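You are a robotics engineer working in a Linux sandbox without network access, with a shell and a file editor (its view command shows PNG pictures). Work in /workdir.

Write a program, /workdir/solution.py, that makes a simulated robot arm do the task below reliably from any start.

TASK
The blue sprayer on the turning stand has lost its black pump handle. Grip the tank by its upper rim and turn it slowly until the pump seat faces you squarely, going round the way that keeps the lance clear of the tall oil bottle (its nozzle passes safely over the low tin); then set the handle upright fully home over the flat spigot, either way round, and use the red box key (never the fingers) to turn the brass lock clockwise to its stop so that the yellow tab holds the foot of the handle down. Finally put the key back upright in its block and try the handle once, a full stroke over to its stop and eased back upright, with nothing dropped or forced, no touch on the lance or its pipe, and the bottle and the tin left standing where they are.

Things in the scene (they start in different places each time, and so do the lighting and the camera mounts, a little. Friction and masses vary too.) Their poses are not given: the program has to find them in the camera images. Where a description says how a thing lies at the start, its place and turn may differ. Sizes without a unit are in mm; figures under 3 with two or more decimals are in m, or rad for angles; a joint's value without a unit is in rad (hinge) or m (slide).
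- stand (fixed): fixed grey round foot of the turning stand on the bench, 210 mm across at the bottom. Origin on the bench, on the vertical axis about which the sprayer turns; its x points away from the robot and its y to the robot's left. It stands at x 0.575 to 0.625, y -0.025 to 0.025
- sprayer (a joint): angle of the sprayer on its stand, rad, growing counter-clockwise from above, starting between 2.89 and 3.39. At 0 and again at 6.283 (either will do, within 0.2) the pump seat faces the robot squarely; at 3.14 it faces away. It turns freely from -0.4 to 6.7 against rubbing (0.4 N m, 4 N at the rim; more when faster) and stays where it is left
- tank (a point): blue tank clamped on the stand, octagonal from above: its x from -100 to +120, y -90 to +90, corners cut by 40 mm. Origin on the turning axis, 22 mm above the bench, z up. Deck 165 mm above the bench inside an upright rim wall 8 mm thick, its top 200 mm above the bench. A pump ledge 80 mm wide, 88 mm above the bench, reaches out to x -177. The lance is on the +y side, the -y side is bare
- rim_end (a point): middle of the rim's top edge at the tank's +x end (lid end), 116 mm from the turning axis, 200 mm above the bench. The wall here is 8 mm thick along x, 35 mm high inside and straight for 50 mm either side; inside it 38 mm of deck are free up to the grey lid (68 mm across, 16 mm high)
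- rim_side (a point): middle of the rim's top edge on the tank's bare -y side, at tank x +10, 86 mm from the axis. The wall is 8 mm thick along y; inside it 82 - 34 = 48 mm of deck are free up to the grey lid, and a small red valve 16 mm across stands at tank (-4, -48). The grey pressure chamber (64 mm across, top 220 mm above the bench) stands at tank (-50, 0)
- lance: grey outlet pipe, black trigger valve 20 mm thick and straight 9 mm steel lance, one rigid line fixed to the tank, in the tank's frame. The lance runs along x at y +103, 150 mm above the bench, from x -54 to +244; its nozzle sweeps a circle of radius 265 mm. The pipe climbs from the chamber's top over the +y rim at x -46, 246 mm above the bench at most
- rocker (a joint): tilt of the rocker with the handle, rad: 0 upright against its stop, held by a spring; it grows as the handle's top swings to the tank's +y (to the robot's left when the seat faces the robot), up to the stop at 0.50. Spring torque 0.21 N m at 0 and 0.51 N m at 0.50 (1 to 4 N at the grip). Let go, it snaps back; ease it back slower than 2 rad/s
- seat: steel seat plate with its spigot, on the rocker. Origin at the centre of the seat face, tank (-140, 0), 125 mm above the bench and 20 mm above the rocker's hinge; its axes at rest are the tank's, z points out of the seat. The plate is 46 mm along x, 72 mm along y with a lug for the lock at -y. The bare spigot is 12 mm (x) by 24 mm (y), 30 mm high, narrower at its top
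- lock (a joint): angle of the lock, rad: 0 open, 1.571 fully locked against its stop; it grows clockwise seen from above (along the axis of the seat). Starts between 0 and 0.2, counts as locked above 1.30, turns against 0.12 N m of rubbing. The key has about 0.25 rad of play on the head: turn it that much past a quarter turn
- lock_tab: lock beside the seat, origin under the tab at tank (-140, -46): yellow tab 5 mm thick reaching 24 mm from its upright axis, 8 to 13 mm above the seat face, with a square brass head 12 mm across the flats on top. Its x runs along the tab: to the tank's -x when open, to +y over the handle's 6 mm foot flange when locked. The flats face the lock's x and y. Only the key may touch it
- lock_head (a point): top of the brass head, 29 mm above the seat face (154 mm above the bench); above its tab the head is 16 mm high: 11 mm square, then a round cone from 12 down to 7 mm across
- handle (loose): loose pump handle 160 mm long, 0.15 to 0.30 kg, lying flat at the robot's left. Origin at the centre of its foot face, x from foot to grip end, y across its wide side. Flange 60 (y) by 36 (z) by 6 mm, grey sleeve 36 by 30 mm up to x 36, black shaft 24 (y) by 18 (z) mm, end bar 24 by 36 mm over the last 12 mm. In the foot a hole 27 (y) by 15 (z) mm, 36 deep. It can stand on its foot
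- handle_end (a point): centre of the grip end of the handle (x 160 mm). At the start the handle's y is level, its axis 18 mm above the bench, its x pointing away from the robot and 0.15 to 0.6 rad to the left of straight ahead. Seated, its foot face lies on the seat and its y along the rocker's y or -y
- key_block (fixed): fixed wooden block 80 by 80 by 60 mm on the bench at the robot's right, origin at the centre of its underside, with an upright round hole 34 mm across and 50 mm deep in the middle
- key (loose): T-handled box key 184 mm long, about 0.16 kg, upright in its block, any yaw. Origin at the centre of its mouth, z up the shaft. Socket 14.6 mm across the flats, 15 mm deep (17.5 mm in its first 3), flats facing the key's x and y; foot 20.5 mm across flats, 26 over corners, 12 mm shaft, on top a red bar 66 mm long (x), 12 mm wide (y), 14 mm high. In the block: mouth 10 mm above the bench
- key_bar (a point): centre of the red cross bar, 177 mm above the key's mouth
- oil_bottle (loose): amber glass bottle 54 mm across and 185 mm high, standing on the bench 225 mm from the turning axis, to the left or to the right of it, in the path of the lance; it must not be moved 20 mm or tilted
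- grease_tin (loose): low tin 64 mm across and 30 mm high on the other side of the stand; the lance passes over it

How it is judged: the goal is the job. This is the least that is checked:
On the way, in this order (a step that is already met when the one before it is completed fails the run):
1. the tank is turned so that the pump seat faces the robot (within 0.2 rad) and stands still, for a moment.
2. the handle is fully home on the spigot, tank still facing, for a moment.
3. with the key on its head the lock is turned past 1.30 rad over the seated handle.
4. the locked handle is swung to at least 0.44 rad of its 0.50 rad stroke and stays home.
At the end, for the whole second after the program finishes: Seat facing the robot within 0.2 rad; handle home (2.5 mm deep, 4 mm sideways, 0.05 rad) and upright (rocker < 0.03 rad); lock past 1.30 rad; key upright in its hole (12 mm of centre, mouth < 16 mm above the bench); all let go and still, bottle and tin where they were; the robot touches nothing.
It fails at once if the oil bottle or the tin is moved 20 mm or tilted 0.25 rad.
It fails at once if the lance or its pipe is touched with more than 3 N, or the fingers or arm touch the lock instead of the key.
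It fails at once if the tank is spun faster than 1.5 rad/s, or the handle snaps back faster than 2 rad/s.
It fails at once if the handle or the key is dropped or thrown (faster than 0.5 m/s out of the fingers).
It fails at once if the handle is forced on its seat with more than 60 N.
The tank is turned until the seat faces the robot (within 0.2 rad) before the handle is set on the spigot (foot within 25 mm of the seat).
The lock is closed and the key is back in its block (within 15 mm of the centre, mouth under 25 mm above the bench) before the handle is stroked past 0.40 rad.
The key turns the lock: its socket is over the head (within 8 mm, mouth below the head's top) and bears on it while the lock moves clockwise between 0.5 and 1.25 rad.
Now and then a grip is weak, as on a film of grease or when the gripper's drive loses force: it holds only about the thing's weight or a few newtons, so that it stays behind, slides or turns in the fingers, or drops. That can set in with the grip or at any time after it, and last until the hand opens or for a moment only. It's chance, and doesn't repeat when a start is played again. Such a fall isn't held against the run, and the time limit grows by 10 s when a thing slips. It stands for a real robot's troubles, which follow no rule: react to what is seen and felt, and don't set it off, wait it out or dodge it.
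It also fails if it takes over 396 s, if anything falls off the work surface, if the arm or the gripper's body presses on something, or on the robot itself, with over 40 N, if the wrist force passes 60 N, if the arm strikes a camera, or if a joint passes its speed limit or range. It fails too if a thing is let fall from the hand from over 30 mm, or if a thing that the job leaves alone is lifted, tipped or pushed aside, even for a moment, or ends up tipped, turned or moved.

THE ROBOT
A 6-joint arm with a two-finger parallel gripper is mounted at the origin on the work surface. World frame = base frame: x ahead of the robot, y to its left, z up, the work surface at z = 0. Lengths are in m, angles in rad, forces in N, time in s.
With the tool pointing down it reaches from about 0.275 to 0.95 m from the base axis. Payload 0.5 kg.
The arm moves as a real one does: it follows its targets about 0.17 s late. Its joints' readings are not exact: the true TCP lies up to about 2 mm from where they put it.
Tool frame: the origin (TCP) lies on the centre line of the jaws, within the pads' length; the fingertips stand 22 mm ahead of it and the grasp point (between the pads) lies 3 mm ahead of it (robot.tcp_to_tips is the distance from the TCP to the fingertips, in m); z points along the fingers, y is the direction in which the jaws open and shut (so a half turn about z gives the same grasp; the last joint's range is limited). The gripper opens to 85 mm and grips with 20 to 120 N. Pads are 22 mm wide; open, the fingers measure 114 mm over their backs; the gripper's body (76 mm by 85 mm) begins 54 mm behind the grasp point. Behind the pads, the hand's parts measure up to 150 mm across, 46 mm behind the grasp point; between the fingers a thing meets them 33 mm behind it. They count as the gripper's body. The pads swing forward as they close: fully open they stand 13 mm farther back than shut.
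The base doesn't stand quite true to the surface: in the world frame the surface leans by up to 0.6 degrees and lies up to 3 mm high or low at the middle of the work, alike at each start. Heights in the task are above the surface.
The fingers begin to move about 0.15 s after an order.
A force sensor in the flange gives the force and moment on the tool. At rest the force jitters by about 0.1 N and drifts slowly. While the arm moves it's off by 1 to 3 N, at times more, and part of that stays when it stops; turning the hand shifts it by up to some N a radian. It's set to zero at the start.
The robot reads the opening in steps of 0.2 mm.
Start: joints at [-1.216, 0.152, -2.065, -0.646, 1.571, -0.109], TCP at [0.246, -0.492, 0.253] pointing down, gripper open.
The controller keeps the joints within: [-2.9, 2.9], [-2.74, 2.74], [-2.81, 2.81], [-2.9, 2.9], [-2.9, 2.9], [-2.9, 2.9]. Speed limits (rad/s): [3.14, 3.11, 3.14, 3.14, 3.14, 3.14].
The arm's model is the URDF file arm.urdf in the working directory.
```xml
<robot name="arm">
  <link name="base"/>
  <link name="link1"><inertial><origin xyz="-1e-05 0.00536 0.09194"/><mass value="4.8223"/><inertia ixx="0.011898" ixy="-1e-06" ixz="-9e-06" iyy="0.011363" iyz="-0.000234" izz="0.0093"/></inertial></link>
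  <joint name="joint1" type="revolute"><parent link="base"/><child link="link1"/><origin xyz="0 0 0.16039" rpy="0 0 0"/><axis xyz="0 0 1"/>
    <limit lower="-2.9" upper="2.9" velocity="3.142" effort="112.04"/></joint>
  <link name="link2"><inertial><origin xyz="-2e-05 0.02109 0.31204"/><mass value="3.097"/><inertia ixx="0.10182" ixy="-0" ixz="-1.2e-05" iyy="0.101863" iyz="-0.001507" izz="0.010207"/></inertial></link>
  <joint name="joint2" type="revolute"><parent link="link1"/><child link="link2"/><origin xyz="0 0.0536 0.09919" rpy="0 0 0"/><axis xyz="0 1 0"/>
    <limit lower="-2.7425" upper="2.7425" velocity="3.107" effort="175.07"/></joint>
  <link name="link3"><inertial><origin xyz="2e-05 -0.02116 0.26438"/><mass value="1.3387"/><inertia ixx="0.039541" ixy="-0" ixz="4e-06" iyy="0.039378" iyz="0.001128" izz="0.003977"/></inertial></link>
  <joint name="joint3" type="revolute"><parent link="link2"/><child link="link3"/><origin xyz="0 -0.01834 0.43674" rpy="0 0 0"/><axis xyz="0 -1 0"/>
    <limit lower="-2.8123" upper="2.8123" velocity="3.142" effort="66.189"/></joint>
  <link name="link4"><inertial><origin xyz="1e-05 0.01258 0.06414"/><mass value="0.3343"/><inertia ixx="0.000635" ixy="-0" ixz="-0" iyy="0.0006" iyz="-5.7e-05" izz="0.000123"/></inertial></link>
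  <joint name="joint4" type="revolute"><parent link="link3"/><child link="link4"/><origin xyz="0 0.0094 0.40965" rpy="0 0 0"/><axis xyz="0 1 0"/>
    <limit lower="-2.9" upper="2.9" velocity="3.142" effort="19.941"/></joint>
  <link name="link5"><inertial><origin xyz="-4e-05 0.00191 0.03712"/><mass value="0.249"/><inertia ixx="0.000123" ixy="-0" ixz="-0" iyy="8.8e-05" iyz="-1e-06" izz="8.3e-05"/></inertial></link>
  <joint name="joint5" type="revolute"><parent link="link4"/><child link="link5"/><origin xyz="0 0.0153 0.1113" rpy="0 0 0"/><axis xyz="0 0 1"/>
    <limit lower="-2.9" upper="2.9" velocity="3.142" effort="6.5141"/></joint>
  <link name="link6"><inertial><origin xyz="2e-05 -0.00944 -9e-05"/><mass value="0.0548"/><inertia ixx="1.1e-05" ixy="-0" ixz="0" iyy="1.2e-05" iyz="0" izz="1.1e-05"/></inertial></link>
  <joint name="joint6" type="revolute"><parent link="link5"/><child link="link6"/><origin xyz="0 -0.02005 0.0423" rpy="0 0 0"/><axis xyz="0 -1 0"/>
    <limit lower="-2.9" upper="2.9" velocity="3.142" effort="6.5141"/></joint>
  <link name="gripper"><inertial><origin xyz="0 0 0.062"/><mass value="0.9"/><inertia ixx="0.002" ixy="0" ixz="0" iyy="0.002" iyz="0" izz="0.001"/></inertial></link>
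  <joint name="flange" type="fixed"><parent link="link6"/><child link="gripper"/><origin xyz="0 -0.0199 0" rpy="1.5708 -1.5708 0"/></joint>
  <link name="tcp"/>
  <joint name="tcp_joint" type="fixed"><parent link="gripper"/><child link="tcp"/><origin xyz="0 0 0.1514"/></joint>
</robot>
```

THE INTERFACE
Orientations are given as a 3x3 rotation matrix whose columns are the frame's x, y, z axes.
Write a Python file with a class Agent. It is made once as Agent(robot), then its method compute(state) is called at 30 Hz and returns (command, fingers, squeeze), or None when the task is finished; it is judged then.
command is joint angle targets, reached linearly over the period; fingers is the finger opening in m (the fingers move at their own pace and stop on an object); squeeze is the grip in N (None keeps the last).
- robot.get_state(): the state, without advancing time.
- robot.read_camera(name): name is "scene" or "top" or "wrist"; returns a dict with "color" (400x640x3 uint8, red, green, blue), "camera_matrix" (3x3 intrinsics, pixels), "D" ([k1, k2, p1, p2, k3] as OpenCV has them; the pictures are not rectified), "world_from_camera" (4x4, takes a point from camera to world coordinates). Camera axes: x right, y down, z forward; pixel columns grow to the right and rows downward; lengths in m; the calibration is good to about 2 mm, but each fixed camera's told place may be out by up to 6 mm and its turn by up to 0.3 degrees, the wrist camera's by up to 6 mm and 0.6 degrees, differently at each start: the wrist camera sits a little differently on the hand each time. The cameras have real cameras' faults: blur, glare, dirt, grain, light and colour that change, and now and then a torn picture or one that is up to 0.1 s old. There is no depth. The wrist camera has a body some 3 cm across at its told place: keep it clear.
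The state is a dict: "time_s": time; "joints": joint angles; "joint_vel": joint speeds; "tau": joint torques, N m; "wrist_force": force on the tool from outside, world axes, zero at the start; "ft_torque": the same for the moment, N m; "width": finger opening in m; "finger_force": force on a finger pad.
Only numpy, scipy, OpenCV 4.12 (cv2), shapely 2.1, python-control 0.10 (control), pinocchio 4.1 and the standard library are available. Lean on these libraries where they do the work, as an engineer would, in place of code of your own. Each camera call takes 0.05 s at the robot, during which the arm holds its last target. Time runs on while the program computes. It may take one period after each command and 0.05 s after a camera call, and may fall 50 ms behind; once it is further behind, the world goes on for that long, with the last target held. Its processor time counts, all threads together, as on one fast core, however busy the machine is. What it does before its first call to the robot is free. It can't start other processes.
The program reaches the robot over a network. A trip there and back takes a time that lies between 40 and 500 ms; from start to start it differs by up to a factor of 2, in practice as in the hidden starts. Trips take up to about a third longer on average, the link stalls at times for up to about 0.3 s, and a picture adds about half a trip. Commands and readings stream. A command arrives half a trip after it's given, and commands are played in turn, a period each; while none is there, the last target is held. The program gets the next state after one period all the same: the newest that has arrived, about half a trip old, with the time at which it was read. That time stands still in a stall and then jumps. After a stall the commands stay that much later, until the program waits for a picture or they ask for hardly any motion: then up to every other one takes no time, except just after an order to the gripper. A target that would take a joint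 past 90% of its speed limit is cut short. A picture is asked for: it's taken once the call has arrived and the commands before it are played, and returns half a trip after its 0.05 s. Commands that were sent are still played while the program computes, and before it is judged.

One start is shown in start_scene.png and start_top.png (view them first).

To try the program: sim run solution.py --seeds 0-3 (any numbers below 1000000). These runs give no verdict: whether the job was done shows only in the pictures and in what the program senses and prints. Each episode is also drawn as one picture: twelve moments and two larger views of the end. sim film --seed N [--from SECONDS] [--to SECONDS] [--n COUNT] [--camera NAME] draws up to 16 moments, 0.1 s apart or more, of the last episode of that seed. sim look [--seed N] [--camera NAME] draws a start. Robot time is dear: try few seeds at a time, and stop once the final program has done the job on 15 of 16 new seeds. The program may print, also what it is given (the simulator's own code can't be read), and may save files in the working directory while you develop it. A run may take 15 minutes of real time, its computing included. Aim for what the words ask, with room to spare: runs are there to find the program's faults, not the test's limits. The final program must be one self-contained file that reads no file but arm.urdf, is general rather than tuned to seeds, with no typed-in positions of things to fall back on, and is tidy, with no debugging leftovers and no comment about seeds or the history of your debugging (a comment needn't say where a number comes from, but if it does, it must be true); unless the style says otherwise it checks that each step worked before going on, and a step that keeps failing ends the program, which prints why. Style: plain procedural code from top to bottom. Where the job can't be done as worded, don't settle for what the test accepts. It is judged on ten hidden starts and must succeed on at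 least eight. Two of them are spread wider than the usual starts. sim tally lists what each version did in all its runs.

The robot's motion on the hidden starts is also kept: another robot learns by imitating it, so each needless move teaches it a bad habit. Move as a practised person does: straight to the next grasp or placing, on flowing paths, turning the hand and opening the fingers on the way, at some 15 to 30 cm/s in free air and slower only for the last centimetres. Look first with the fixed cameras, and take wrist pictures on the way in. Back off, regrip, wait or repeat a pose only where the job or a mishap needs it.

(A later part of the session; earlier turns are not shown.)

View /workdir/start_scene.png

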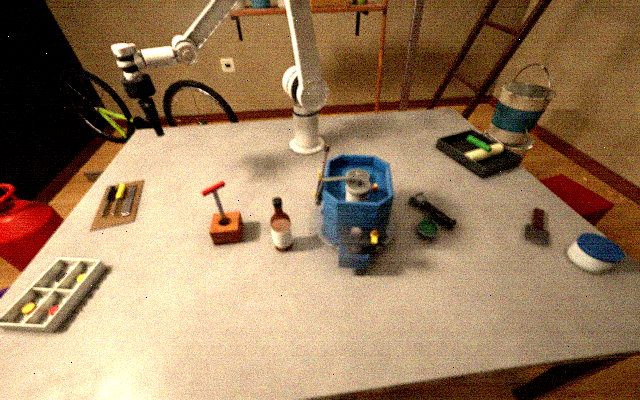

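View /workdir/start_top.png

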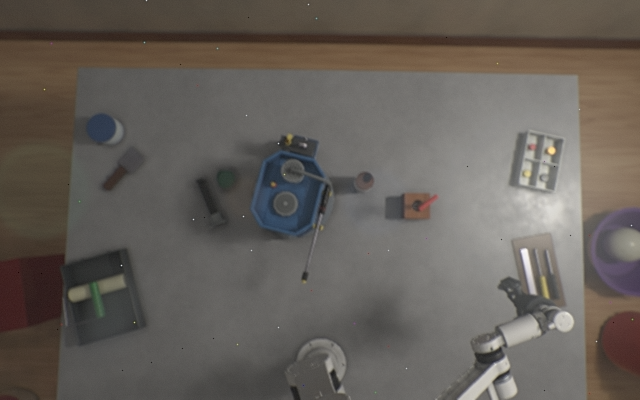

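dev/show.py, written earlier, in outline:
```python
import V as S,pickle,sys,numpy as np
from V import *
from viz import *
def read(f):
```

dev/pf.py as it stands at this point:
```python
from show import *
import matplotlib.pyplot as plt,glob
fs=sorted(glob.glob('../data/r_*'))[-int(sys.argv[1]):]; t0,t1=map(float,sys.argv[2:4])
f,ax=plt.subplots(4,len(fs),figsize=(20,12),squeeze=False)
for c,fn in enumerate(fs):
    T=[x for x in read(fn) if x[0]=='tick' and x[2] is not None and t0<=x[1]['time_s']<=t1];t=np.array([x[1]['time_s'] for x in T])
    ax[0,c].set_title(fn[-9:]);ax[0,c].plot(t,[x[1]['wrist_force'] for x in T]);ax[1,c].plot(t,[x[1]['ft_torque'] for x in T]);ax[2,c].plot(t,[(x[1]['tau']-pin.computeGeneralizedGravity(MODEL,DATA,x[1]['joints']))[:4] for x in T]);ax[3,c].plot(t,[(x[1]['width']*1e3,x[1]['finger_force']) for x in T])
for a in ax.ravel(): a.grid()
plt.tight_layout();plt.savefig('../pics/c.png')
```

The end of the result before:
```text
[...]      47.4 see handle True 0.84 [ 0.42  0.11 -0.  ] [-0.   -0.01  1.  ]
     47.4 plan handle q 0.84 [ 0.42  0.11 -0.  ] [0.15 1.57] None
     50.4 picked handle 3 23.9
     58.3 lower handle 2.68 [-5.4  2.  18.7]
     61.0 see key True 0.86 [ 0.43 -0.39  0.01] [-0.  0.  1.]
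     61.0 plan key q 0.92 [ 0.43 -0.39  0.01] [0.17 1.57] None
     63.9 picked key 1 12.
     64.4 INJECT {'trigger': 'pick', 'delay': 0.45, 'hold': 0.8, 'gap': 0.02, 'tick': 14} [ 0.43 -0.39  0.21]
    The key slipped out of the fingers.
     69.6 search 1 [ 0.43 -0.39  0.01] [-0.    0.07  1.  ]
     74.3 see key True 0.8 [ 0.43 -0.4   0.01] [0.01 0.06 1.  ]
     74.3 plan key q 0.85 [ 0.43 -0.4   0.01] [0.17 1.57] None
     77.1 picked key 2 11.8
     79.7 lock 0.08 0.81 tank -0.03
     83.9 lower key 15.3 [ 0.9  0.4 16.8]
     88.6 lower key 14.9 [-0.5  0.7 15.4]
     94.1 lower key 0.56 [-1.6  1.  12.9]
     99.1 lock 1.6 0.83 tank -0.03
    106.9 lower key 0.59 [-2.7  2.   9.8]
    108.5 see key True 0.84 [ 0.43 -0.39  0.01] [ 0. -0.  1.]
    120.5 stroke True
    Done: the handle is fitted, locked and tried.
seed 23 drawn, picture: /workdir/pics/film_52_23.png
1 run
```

```bash
cd /workdir/dev; cat > t26.py <<'E'
from show import *
ims=[]
for f in sys.argv[1:]:
    L=read(f)
    for x in L:
        if x[0]=='view' and x[2]>15 and x[4][2,3]>0.8:
            c=x[3]['color']; im=(255*(c[:,:,::-1]/np.percentile(c,99.5)).clip(0,1)**.7).astype(np.uint8).copy()
            im=cv2.resize(im[40:400,80:560],None,fx=2,fy=2,interpolation=cv2.INTER_CUBIC);cv2.putText(im,f[-9:]+' %d %.1f'%(x[1],x[2]),(5,18),0,.55,(0,255,255),2); ims.append(im)
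sheet(ims,'views.png',2)
E
python t26.py ../data/r_1799219402_*
```

View /workdir/pics/views.png

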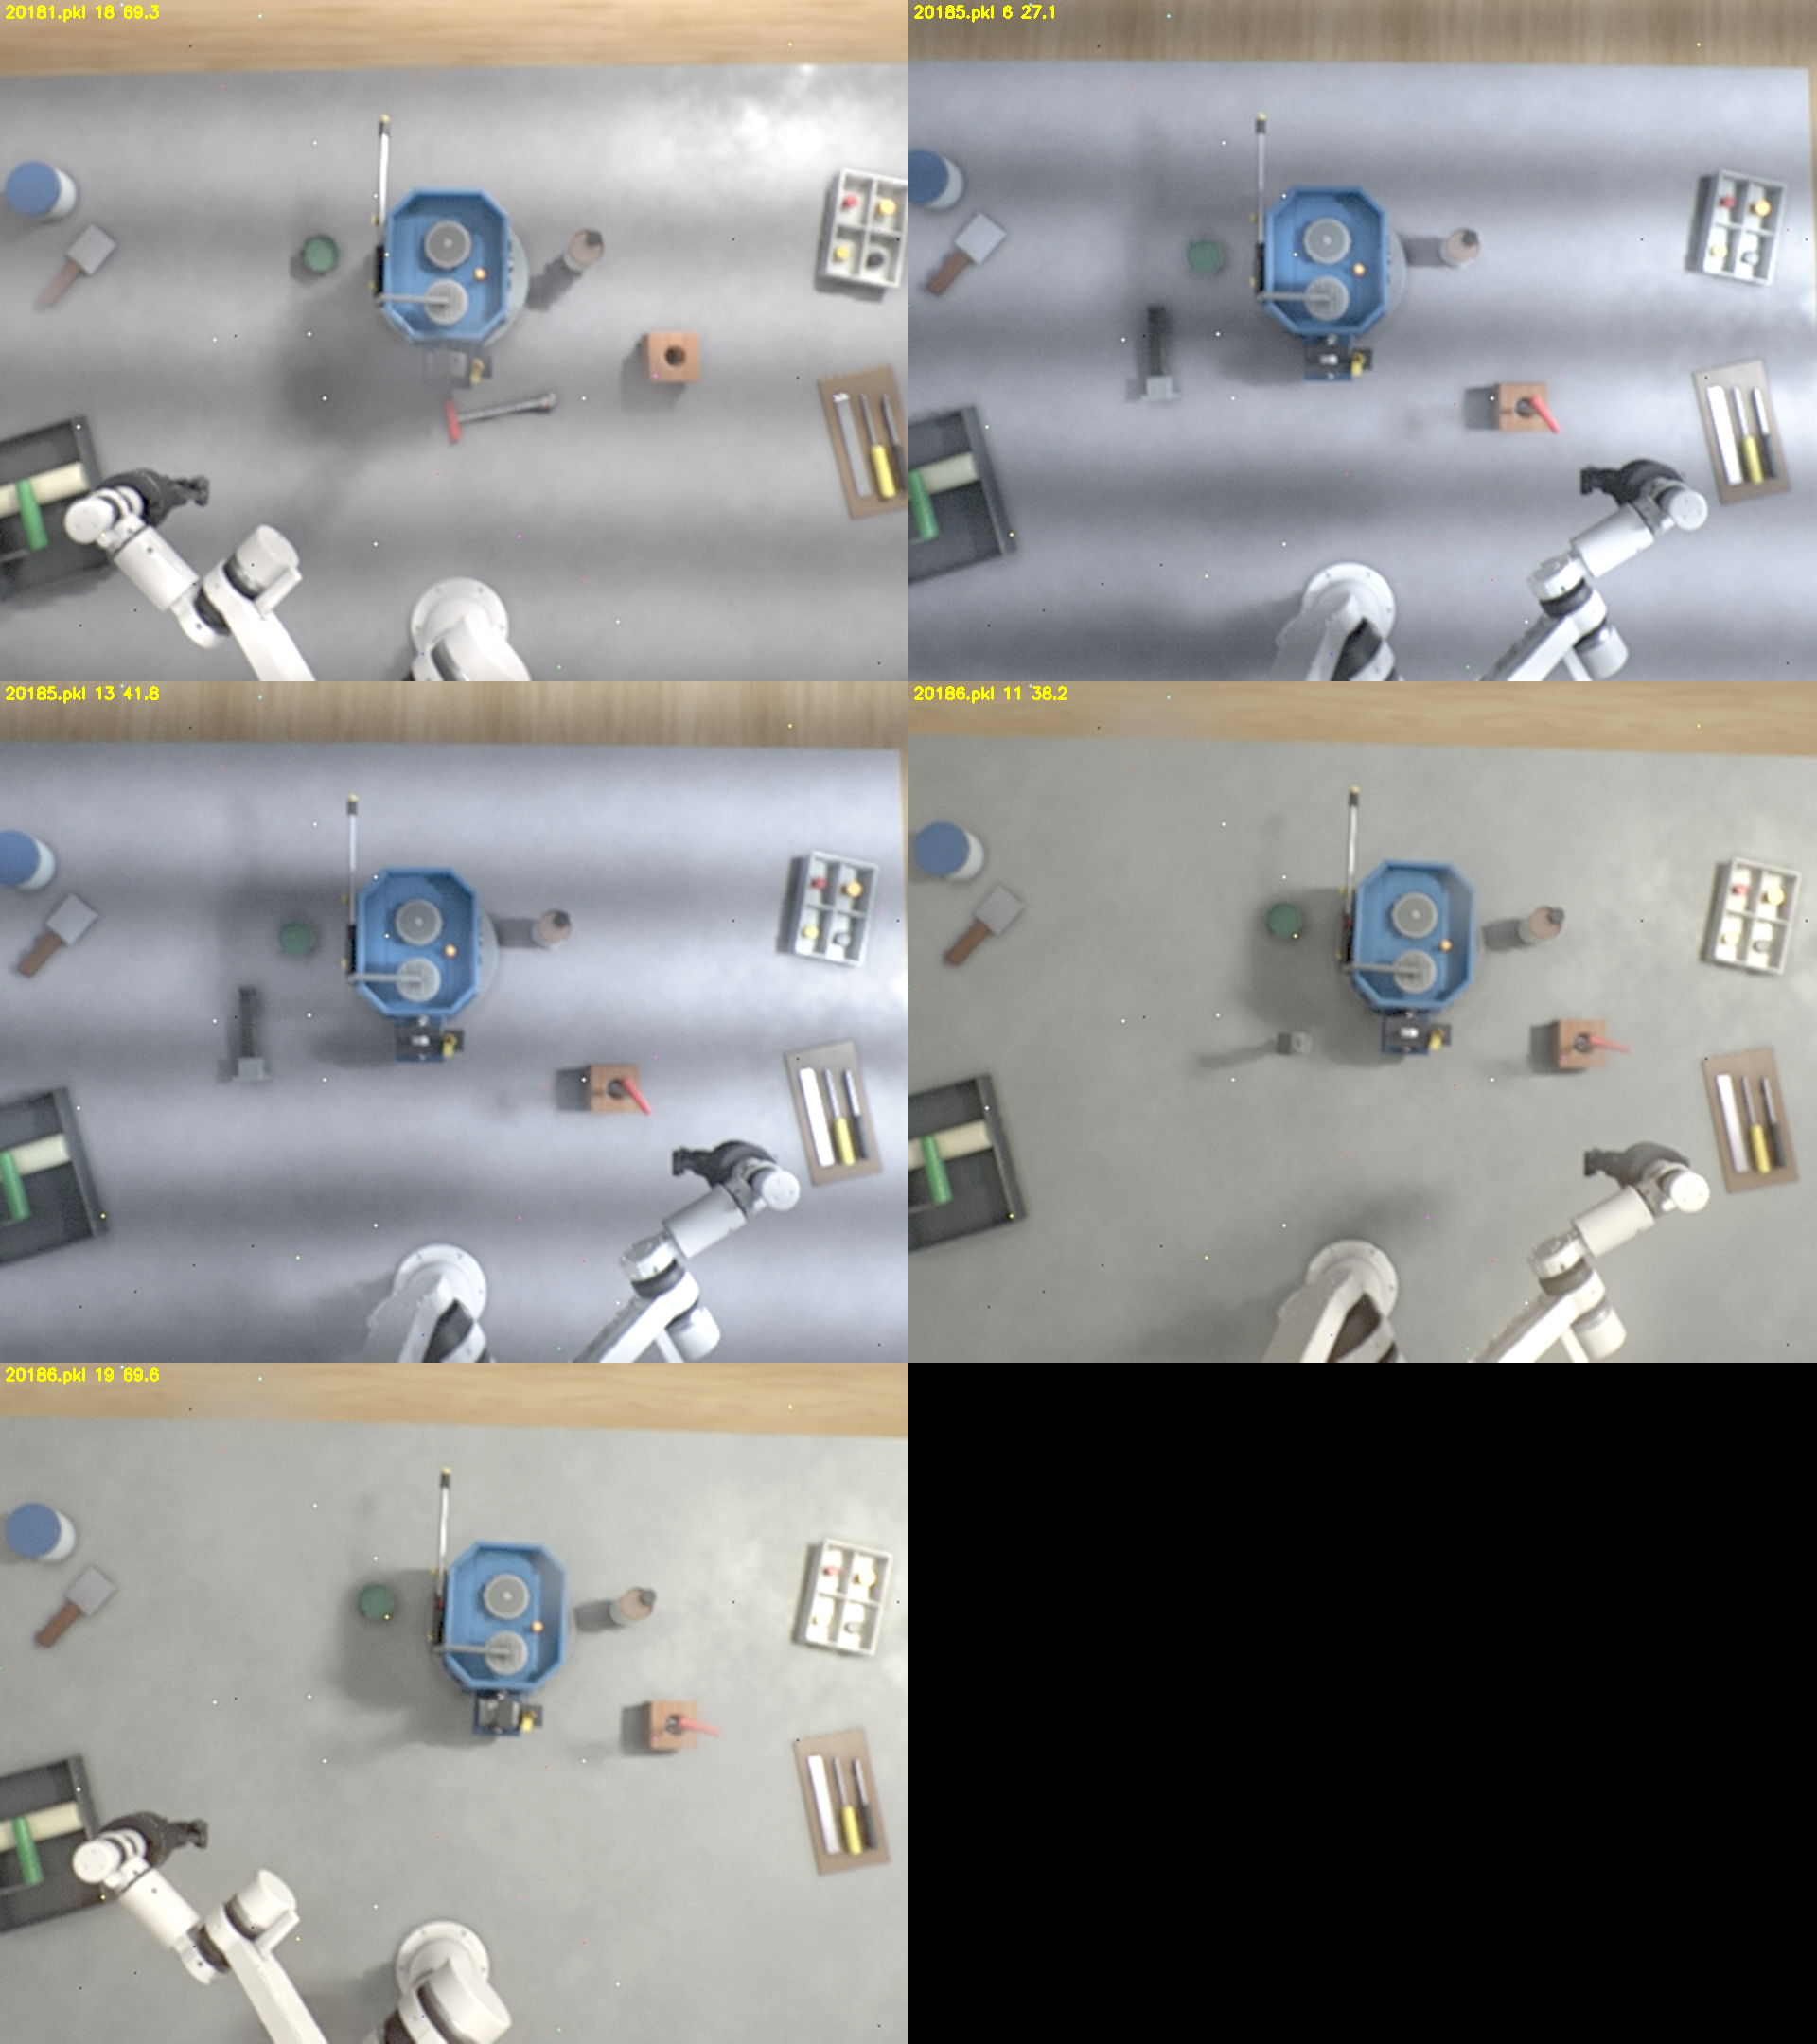

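```bash
cd /workdir/dev; python show.py ../data/r_1799219402_20186.pkl 74 100; cat > t27.py <<'E'
from show import *
np.set_printoptions(suppress=True,linewidth=200)
L=read(sys.argv[1]); vt={x[1]:x[2] for x in L if x[0]=='view'}
for x in L:
    if x[0]=='fit' and float(sys.argv[2])<vt[x[1]]<float(sys.argv[3]):
        p,q=x[7]; n=len(x[2])
        print('%.1f n=%d q=%.2f'%(vt[x[1]],n,q),(p[:3,3]*1e3).round(1),(coords(p)[3:] if abs(p[2,0])<.7 else p[:3,0]).round(3), 'grasp',(coords(inv(p@inv(UPRIGHT))@x[9])*1e3).round(1) if x[5] is not None and x[9] is not None and np.allclose(x[5],x[9]) else '')
E
python t27.py ../data/r_1799219402_20186.pkl 74 100
```

View /workdir/pics/views.png

```text
74.3 n=3 q=0.80 [ 428.3 -395.8    8.1] [0.006 0.061 0.998] grasp 
74.3 n=2 q=0.85 [ 432.7 -385.6   -0.1] [ 0.003 -0.     0.   ] grasp 
79.7 n=3 q=0.85 [ 440.2 -160.4  172.2] [-0.019 -0.012  1.   ] grasp [  0.2  -0.1 169.1  -2.3  19.4 -12.6]
79.7 n=3 q=0.87 [ 445.2 -161.5  172.3] [-0.046 -0.006  0.999] grasp [ -0.2  -0.1 169.2  -1.3  46.8  -7.5]
79.7 n=9 q=0.84 [584.  -85.2   1.1] [-0.027  0.     0.   ] grasp 
79.7 n=7 q=0.83 [584.4 -85.1   1.1] [-0.027  0.     0.   ] grasp 
79.7 n=3 q=0.81 [ 443.3 -127.3  155.1] [-0.112  0.     0.   ] grasp 
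83.2 n=3 q=0.82 [ 449.9 -129.7  155.4] [-0.019  0.005  1.   ] grasp [ -0.3   0.  168.6  -1.6  30.7 -11.8]
83.2 n=3 q=0.82 [ 450.  -129.7  155.5] [-0.019  0.005  1.   ] grasp [ -0.3   0.  168.5  -1.7  31.1 -11.8]
84.9 n=3 q=0.88 [ 445.5 -127.7  168.2] [-0.011  0.001  1.   ] grasp [ -0.6   0.1 168.   -2.7  31.4 -12.6]
88.0 n=3 q=0.91 [ 449.6 -129.5  155.1] [-0.008  0.008  1.   ] grasp [ -0.6   0.1 168.2  -0.8  33.3  -8. ]
89.6 n=3 q=0.89 [ 445.6 -128.1  167.8] [-0.001  0.006  1.   ] grasp [ -0.6   0.1 168.5   0.   34.5  -6.5]
93.4 n=3 q=0.87 [ 439.8 -127.   140.7] [ 0.014 -0.004  1.   ] grasp [ -0.2  -0.  168.6   0.3  14.5 -10.6]
99.1 n=3 q=0.89 [ 425.3 -230.6  182.8] [-0.021  0.001  1.   ] grasp [ -0.5   0.1 168.3   0.1  21.   -5.1]
99.1 n=9 q=0.92 [584.2 -85.2   0.2] [-0.034  0.     0.   ] grasp 
99.1 n=7 q=0.89 [584.3 -84.8   0.2] [-0.034  0.     0.   ] grasp 
99.1 n=3 q=0.83 [ 442.8 -126.1  154.2] [-1.635  0.     0.   ] grasp
```

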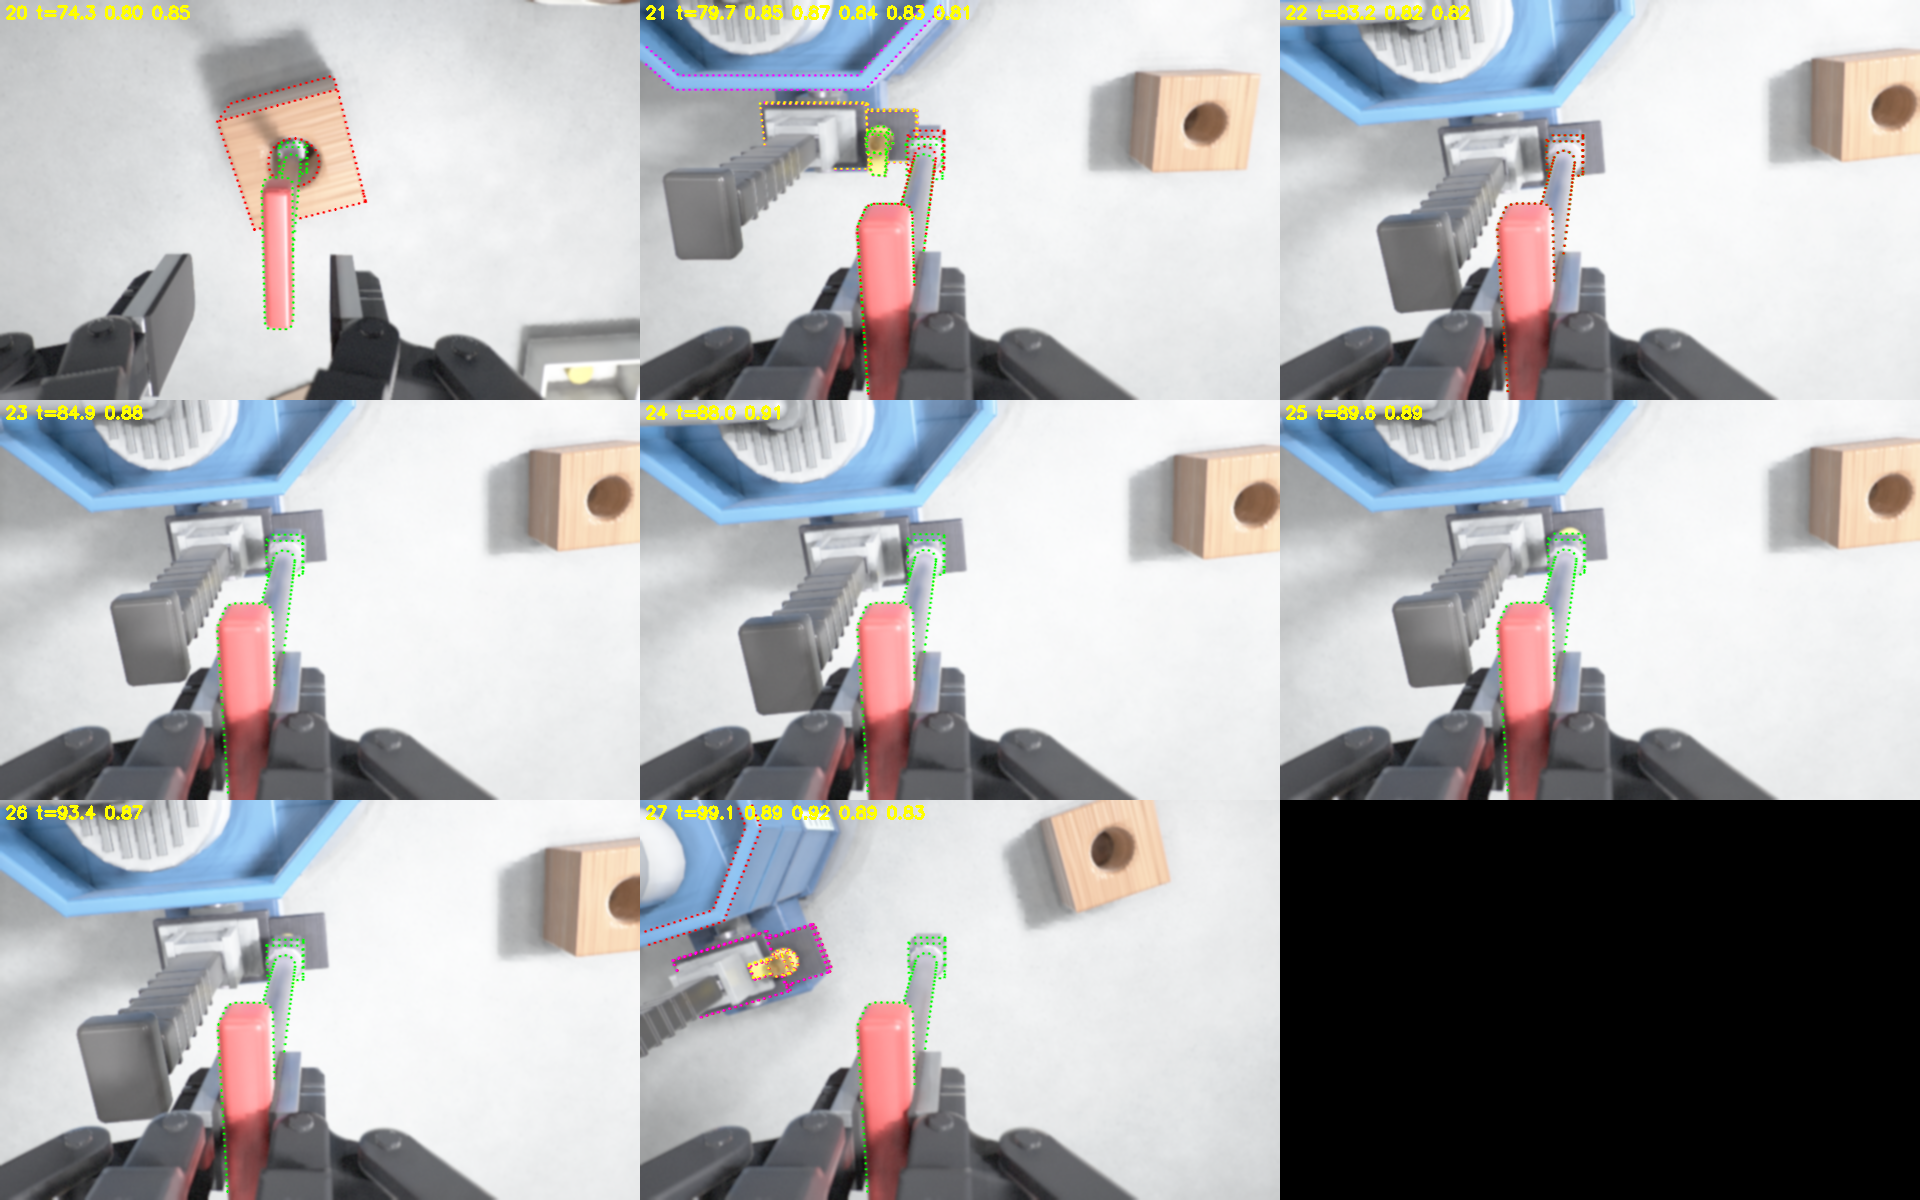

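```bash
cd /workdir/dev; cat > t28.py <<'E'
from show import *
import glob
fs=sorted(glob.glob('../data/r_*'))[-13:]
ims=[]; cases=[]
for fn in fs:
    L=read(fn); V_={x[1]:x for x in L if x[0]=='view'}
    ys=[x for x in L if x[0]=='fit' and len(x[2])==3 and x[9] is not None and x[5] is not None and np.allclose(x[5],x[9]) and abs((inv(x[3])@x[9])[0,3]-.172)<.02]
    seen=set(); ys=[y for y in ys if not (y[1] in seen or seen.add(y[1]))]
    cases.append((fn,[(V_[y[1]],y) for y in ys]))
    for y in [y for y in ys if y[7][0][2,3]>.165 and y[7][1]>.7][:2]:
        x=V_[y[1]]; v=make_view(x[3],x[4]); v.cover=y[8]
        c=x[3]['color']; u0=project(v,apply(y[7][0],(0.01,0,0))).astype(int); o=u0-[40,40]; k=4
        c=c[o[1]:o[1]+80,o[0]:o[0]+80,::-1].astype(float); c=(255*(c-c.min())/(c.max()-c.min())).astype(np.uint8)
        im=cv2.resize(c,None,fx=k,fy=k,interpolation=cv2.INTER_CUBIC)
        P_,n=outline(v,y[2],y[7][0],3)
        for u in project(v,apply(y[7][0],P_)): cv2.circle(im,tuple(np.round(((u-o+.5)*k-.5)*16).astype(int)),12,(0,255,0),-1,cv2.LINE_AA,4)
        cv2.putText(im,fn[-9:-4]+' %.0f'%x[2],(5,18),0,.55,(0,255,255),2); ims.append(im)
pickle.dump(cases,open('../data/keycases.pk','wb'))
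sheet(ims[:18],'views.png',6)
E
python t28.py
```

View /workdir/pics/views.png

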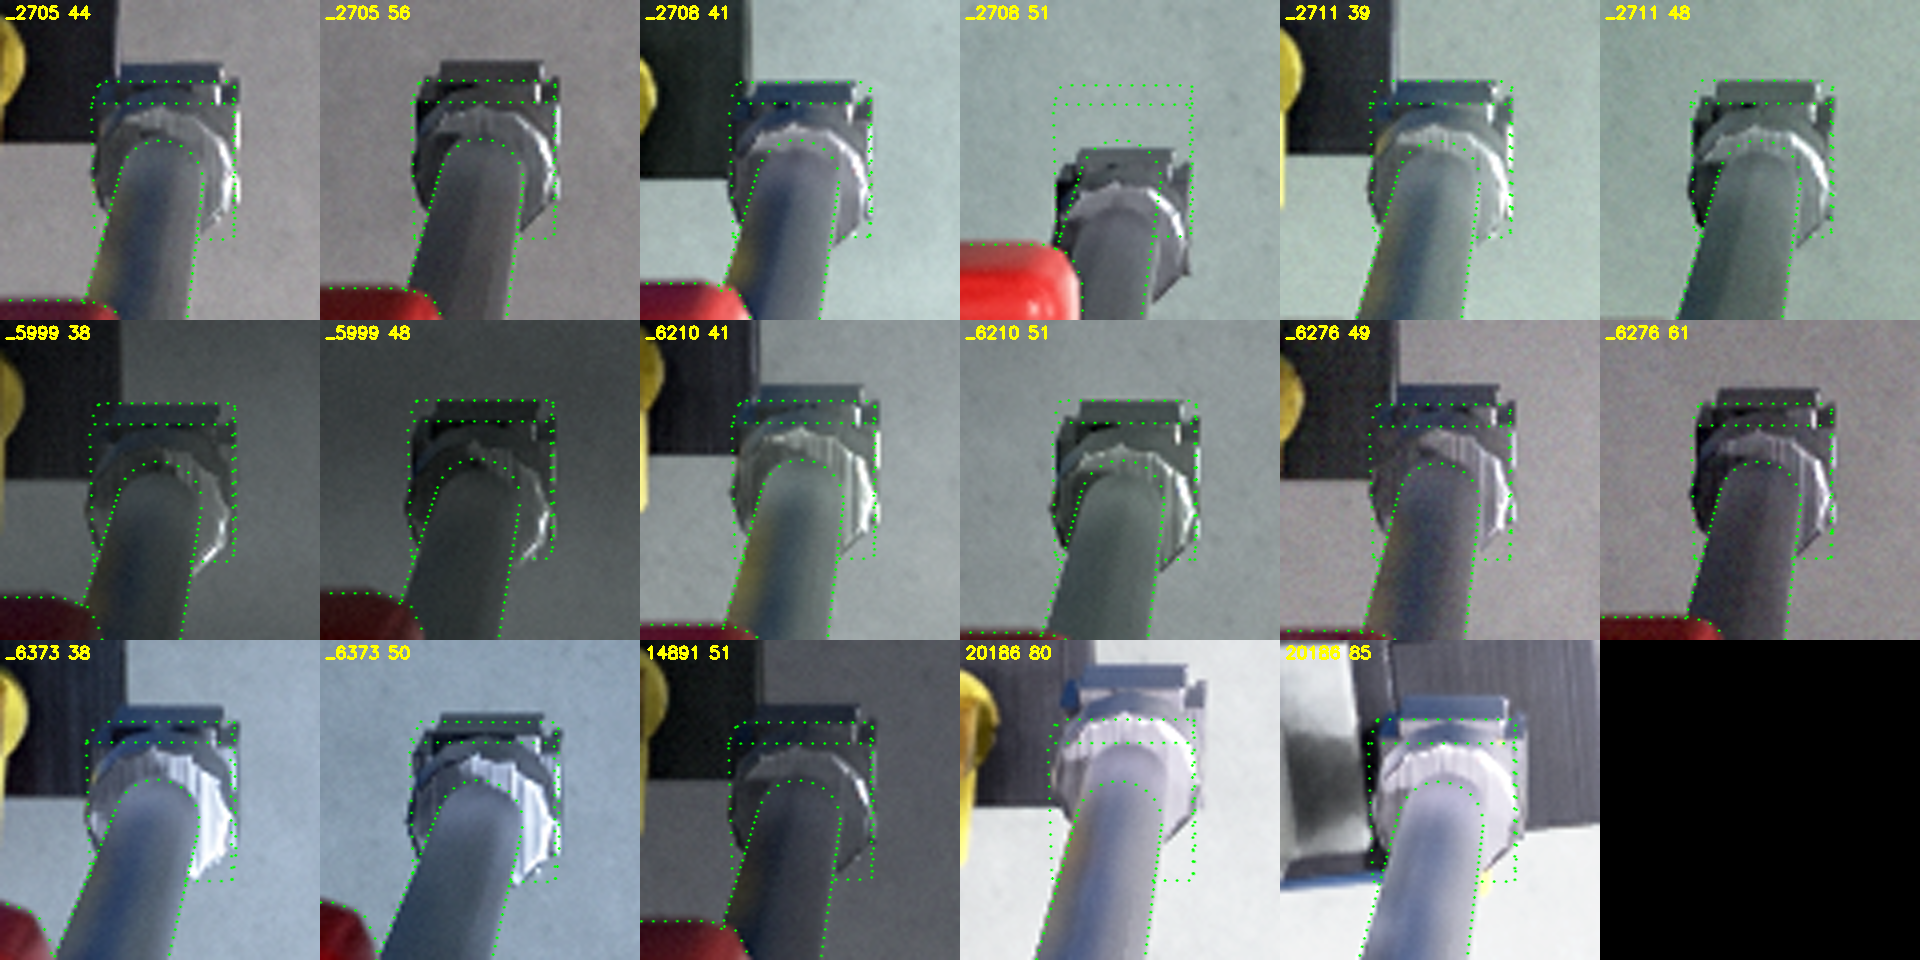

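```bash
cd /workdir/dev; cat > t29.py <<'E'
from show import *
np.set_printoptions(suppress=True,linewidth=200)
cases=pickle.load(open('../data/keycases.pk','rb'))
def up(p): return moved([p],inv(UPRIGHT))
def model(w=7.7,r=10.4,z1=21):
    return [KEY[0],*up(prism(circle(0,0,6),[z1,170])),*up(prism(circle(0,0,r),[15,z1])),box((0,15),(-w,w),(-10.25,10.25)),box((0,15),(-10.25,10.25),(-w,w))]
def footonly(K): return [SimpleNamespace(**{**vars(p),'seen':False}) for p in K[:2]]+K[2:]
C=[]
for fn,cs in cases:
    for x,y in cs:
        if y[7][1]>.7 and y[7][0][2,3]>.12:
            v=make_view(x[3],x[4]); v.cover=y[8]; C.append((fn,x,y,v))
if __name__=='__main__':
  for w,r,z1 in ((7.7,10.4,21),(7.3,10.4,21),(8.2,10.4,21),(7.7,10.9,21),(7.7,9.9,21),(7.7,10.4,18),(7.7,10.4,24)):
    K=model(w,r,z1); q=[fit(v,footonly(K),y[7][0],(0,0,0,0.02,0.05,0.012),y[9],2)[1] for fn,x,y,v in C]
    print(w,r,z1,np.mean(q).round(3),np.min(q).round(2))
  K=model(); ims=[]
  for fn,x,y,v in C:
    p,q=fit(v,K,y[3],(0.004,.001,.004,.01,.025,.01),y[9],3); p2,q2=fit(v,K,y[3],(0.009,.001,.009,.01,.08,.01),y[9],3)
    p3,q3=fit(v,footonly(K),p,(0,0,0,0.02,0.06,0.012),y[9],2)
    print(fn[-9:-4],'%.0f'%x[2],'T %.2f W %.2f F %.2f'%(q,q2,q3),*[(apply(inv(y[9]),a[:3,3])*1e3).round(1) for a in (y[7][0],p,p2,p3)])
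    c=x[3]['color']; u0=project(v,apply(p3,(0.01,0,0))).astype(int); o=u0-[35,30]; k=3
    c=c[o[1]:o[1]+64,o[0]:o[0]+64,::-1].astype(float); c=(255*(c-c.min())/(c.max()-c.min())).astype(np.uint8)
    im=cv2.resize(c,None,fx=k,fy=k,interpolation=cv2.INTER_CUBIC)
    P_,n=outline(v,K,p3,3)
    for u in project(v,apply(p3,P_)): cv2.circle(im,tuple(np.round(((u-o+.5)*k-.5)*16).astype(int)),10,(0,255,0),-1,cv2.LINE_AA,4)
    cv2.putText(im,fn[-9:-4]+' %.0f'%x[2],(5,12),0,.4,(0,255,255),1); ims.append(im)
  sheet(ims,'views.png',10)
E
python t29.py
```

View /workdir/pics/views.png

```text
7.7 10.4 21 0.865 0.77
7.3 10.4 21 0.859 0.79
8.2 10.4 21 0.852 0.7
7.7 10.9 21 0.883 0.8
7.7 9.9 21 0.802 0.68
7.7 10.4 18 0.829 0.68
7.7 10.4 24 0.895 0.78
_2705 44 T 0.92 W 0.93 F 0.89 [  -0.6    0.8 -170.1] [   2.     0.6 -170. ] [   2.2    0.6 -169.4] [   2.3    0.5 -170. ]
_2705 48 T 0.86 W 0.86 F 0.90 [   0.4    0.3 -169.2] [   0.5   -0.  -169.1] [   0.5   -0.  -168.8] [   0.4   -0.2 -169.1]
_2705 51 T 0.84 W 0.87 F 0.91 [  -1.5    0.2 -169.1] [  -1.6    0.  -168.8] [  -4.8    1.8 -168. ] [  -1.7   -0.2 -168.8]
_2705 56 T 0.91 W 0.90 F 0.88 [  -2.     0.  -168.5] [   0.9   -0.4 -168.5] [   1.    -0.4 -168.4] [   1.    -0.5 -168.5]
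_2707 39 T 0.87 W 0.90 F 0.86 [   4.3    0.7 -182.2] [   4.    1. -181.] [   3.6    1.1 -184.5] [   4.3    1.  -181. ]
_2707 44 T 0.90 W 0.91 F 0.86 [   1.2    0.9 -183.8] [   1.2    0.8 -183.8] [   1.     0.9 -184.3] [   1.     0.6 -183.8]
_2707 49 T 0.85 W 0.89 F 0.79 [   4.     0.5 -184.7] [   2.8    0.6 -184.8] [   3.1    0.6 -185.3] [   3.9    0.3 -184.8]
_2708 41 T 0.91 W 0.91 F 0.84 [   2.1    0.7 -170.3] [   1.9    0.8 -170.1] [   2.2    0.8 -169.6] [   2.1    0.8 -170.1]
_2708 45 T 0.88 W 0.90 F 0.87 [   2.3    0.4 -166.6] [   1.8    0.4 -167.2] [   2.2    0.2 -165.5] [   1.8    0.  -167.2]
_2708 51 T 0.64 W 0.89 F 0.71 [  -0.     0.  -175.4] [  -5.1   -0.1 -168.4] [ -11.     0.6 -177.6] [  -8.6    0.3 -168.2]
_2711 39 T 0.93 W 0.95 F 0.90 [   1.2    0.2 -170.2] [   1.2    0.4 -170.3] [   1.5    0.3 -169. ] [   1.2    0.3 -170.3]
_2711 43 T 0.89 W 0.90 F 0.85 [  -0.4    0.2 -170.3] [  -0.5    0.2 -169.9] [  -0.5    0.2 -169.4] [  -0.7   -0.2 -169.9]
_2711 48 T 0.92 W 0.92 F 0.83 [   1.3    0.  -170.1] [   1.1    0.1 -169.5] [   1.3    0.  -169.3] [   1.3    0.  -169.5]
_5999 38 T 0.92 W 0.92 F 0.91 [   0.1    0.5 -171.2] [  -0.2    0.6 -171.2] [  -0.2    0.6 -171.1] [  -0.1    0.6 -171.2]
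_5999 42 T 0.91 W 0.91 F 0.90 [  -0.3    0.6 -171.2] [  -0.2    0.5 -171. ] [  -0.3    0.5 -170.9] [  -0.3    0.3 -171. ]
_5999 48 T 0.91 W 0.91 F 0.92 [   0.1    0.8 -170.7] [  -0.4    0.7 -170.8] [  -0.3    0.7 -170.7] [  -0.2    0.7 -170.8]
_6210 41 T 0.90 W 0.91 F 0.86 [  -0.9    0.6 -171. ] [   1.3    0.3 -171. ] [   1.5    0.3 -171. ] [   1.5    0.3 -171. ]
_6210 45 T 0.90 W 0.89 F 0.86 [  -1.6    0.1 -170.6] [  -1.9    0.  -170.4] [  -1.9    0.  -170.2] [  -2.    -0.3 -170.4]
_6210 51 T 0.89 W 0.90 F 0.88 [   0.6   -0.2 -169.8] [   0.3   -0.3 -170.1] [   0.5   -0.4 -169.8] [   0.4   -0.4 -170.1]
_6276 49 T 0.94 W 0.93 F 0.88 [   0.6    1.3 -174.5] [   3.2    1.1 -174.1] [   3.4    1.1 -174.8] [   3.8    1.1 -174.1]
_6276 54 T 0.90 W 0.89 F 0.86 [   0.4    1.2 -174.3] [   1.4    1.  -174.2] [   1.5    0.9 -174.1] [   1.7    0.4 -174.2]
_6276 55 T 0.90 W 0.90 F 0.85 [  -0.9    1.2 -174.4] [  -0.9    1.1 -174.3] [  -0.9    1.1 -174.2] [  -0.8    0.6 -174.3]
_6276 61 T 0.93 W 0.95 F 0.90 [  -1.1    1.1 -174.3] [   0.9    0.8 -174.3] [   1.1    0.8 -174.3] [   1.2    0.7 -174.3]
_6373 38 T 0.92 W 0.91 F 0.86 [   0.9    0.8 -168.5] [   2.7    0.4 -168.6] [   3.     0.4 -167.3] [   2.9    0.4 -168.6]
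_6373 42 T 0.89 W 0.90 F 0.86 [   2.4    0.3 -168. ] [   2.1    0.2 -167.7] [   2.3    0.2 -167.5] [   2.3    0.  -167.7]
_6373 44 T 0.91 W 0.92 F 0.90 [   1.6    0.5 -167.7] [   1.5    0.5 -167.6] [   1.5    0.5 -167.4] [   1.5    0.3 -167.6]
_6373 50 T 0.93 W 0.93 F 0.92 [   1.     0.9 -167.6] [   1.9    0.6 -167.6] [   1.9    0.6 -167.6] [   2.1    0.6 -167.6]
14891 51 T 0.81 W 0.88 F 0.82 [  -1.7    1.  -170.3] [  -1.9    1.1 -170.5] [   1.1    0.6 -169.2] [   1.     0.8 -170.5]
14891 55 T 0.91 W 0.91 F 0.86 [  -1.7    0.4 -169.7] [  -1.9    0.3 -169.5] [  -1.8    0.3 -169.2] [  -1.9    0.1 -169.5]
20186 80 T 0.82 W 0.93 F 0.90 [   3.1    2.3 -169.1] [   3.1    2.4 -169.1] [  11.7    0.6 -169.1] [  11.7    0.4 -168.8]
20186 83 T 0.91 W 0.90 F 0.85 [   5.5    2.  -168.5] [   9.1    1.  -168.2] [   9.2    1.  -168.3] [   9.3    0.7 -168.2]
20186 85 T 0.91 W 0.91 F 0.88 [   5.8    2.  -167.9] [   9.6    0.6 -168.1] [   9.6    0.6 -168.1] [   9.6    0.2 -168.1]
20186 88 T 0.89 W 0.89 F 0.83 [   6.2    1.2 -168.1] [   6.3    1.1 -168.1] [   6.3    1.1 -168.1] [   6.3    0.7 -168.1]
20186 90 T 0.90 W 0.91 F 0.87 [   6.4    1.  -168.3] [   6.3    0.8 -168.3] [   6.3    0.8 -168.3] [   6.4    0.4 -168.3]
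20186 93 T 0.90 W 0.89 F 0.82 [   2.6    1.8 -168.6] [   5.2    1.1 -168.4] [   5.3    1.1 -168.6] [   5.4    0.7 -168.4]
20186 99 T 0.88 W 0.92 F 0.86 [   4.     0.8 -168.3] [   5.3    0.6 -168.2] [   6.7    0.3 -168.2] [   6.7    0.1 -168.1]
```

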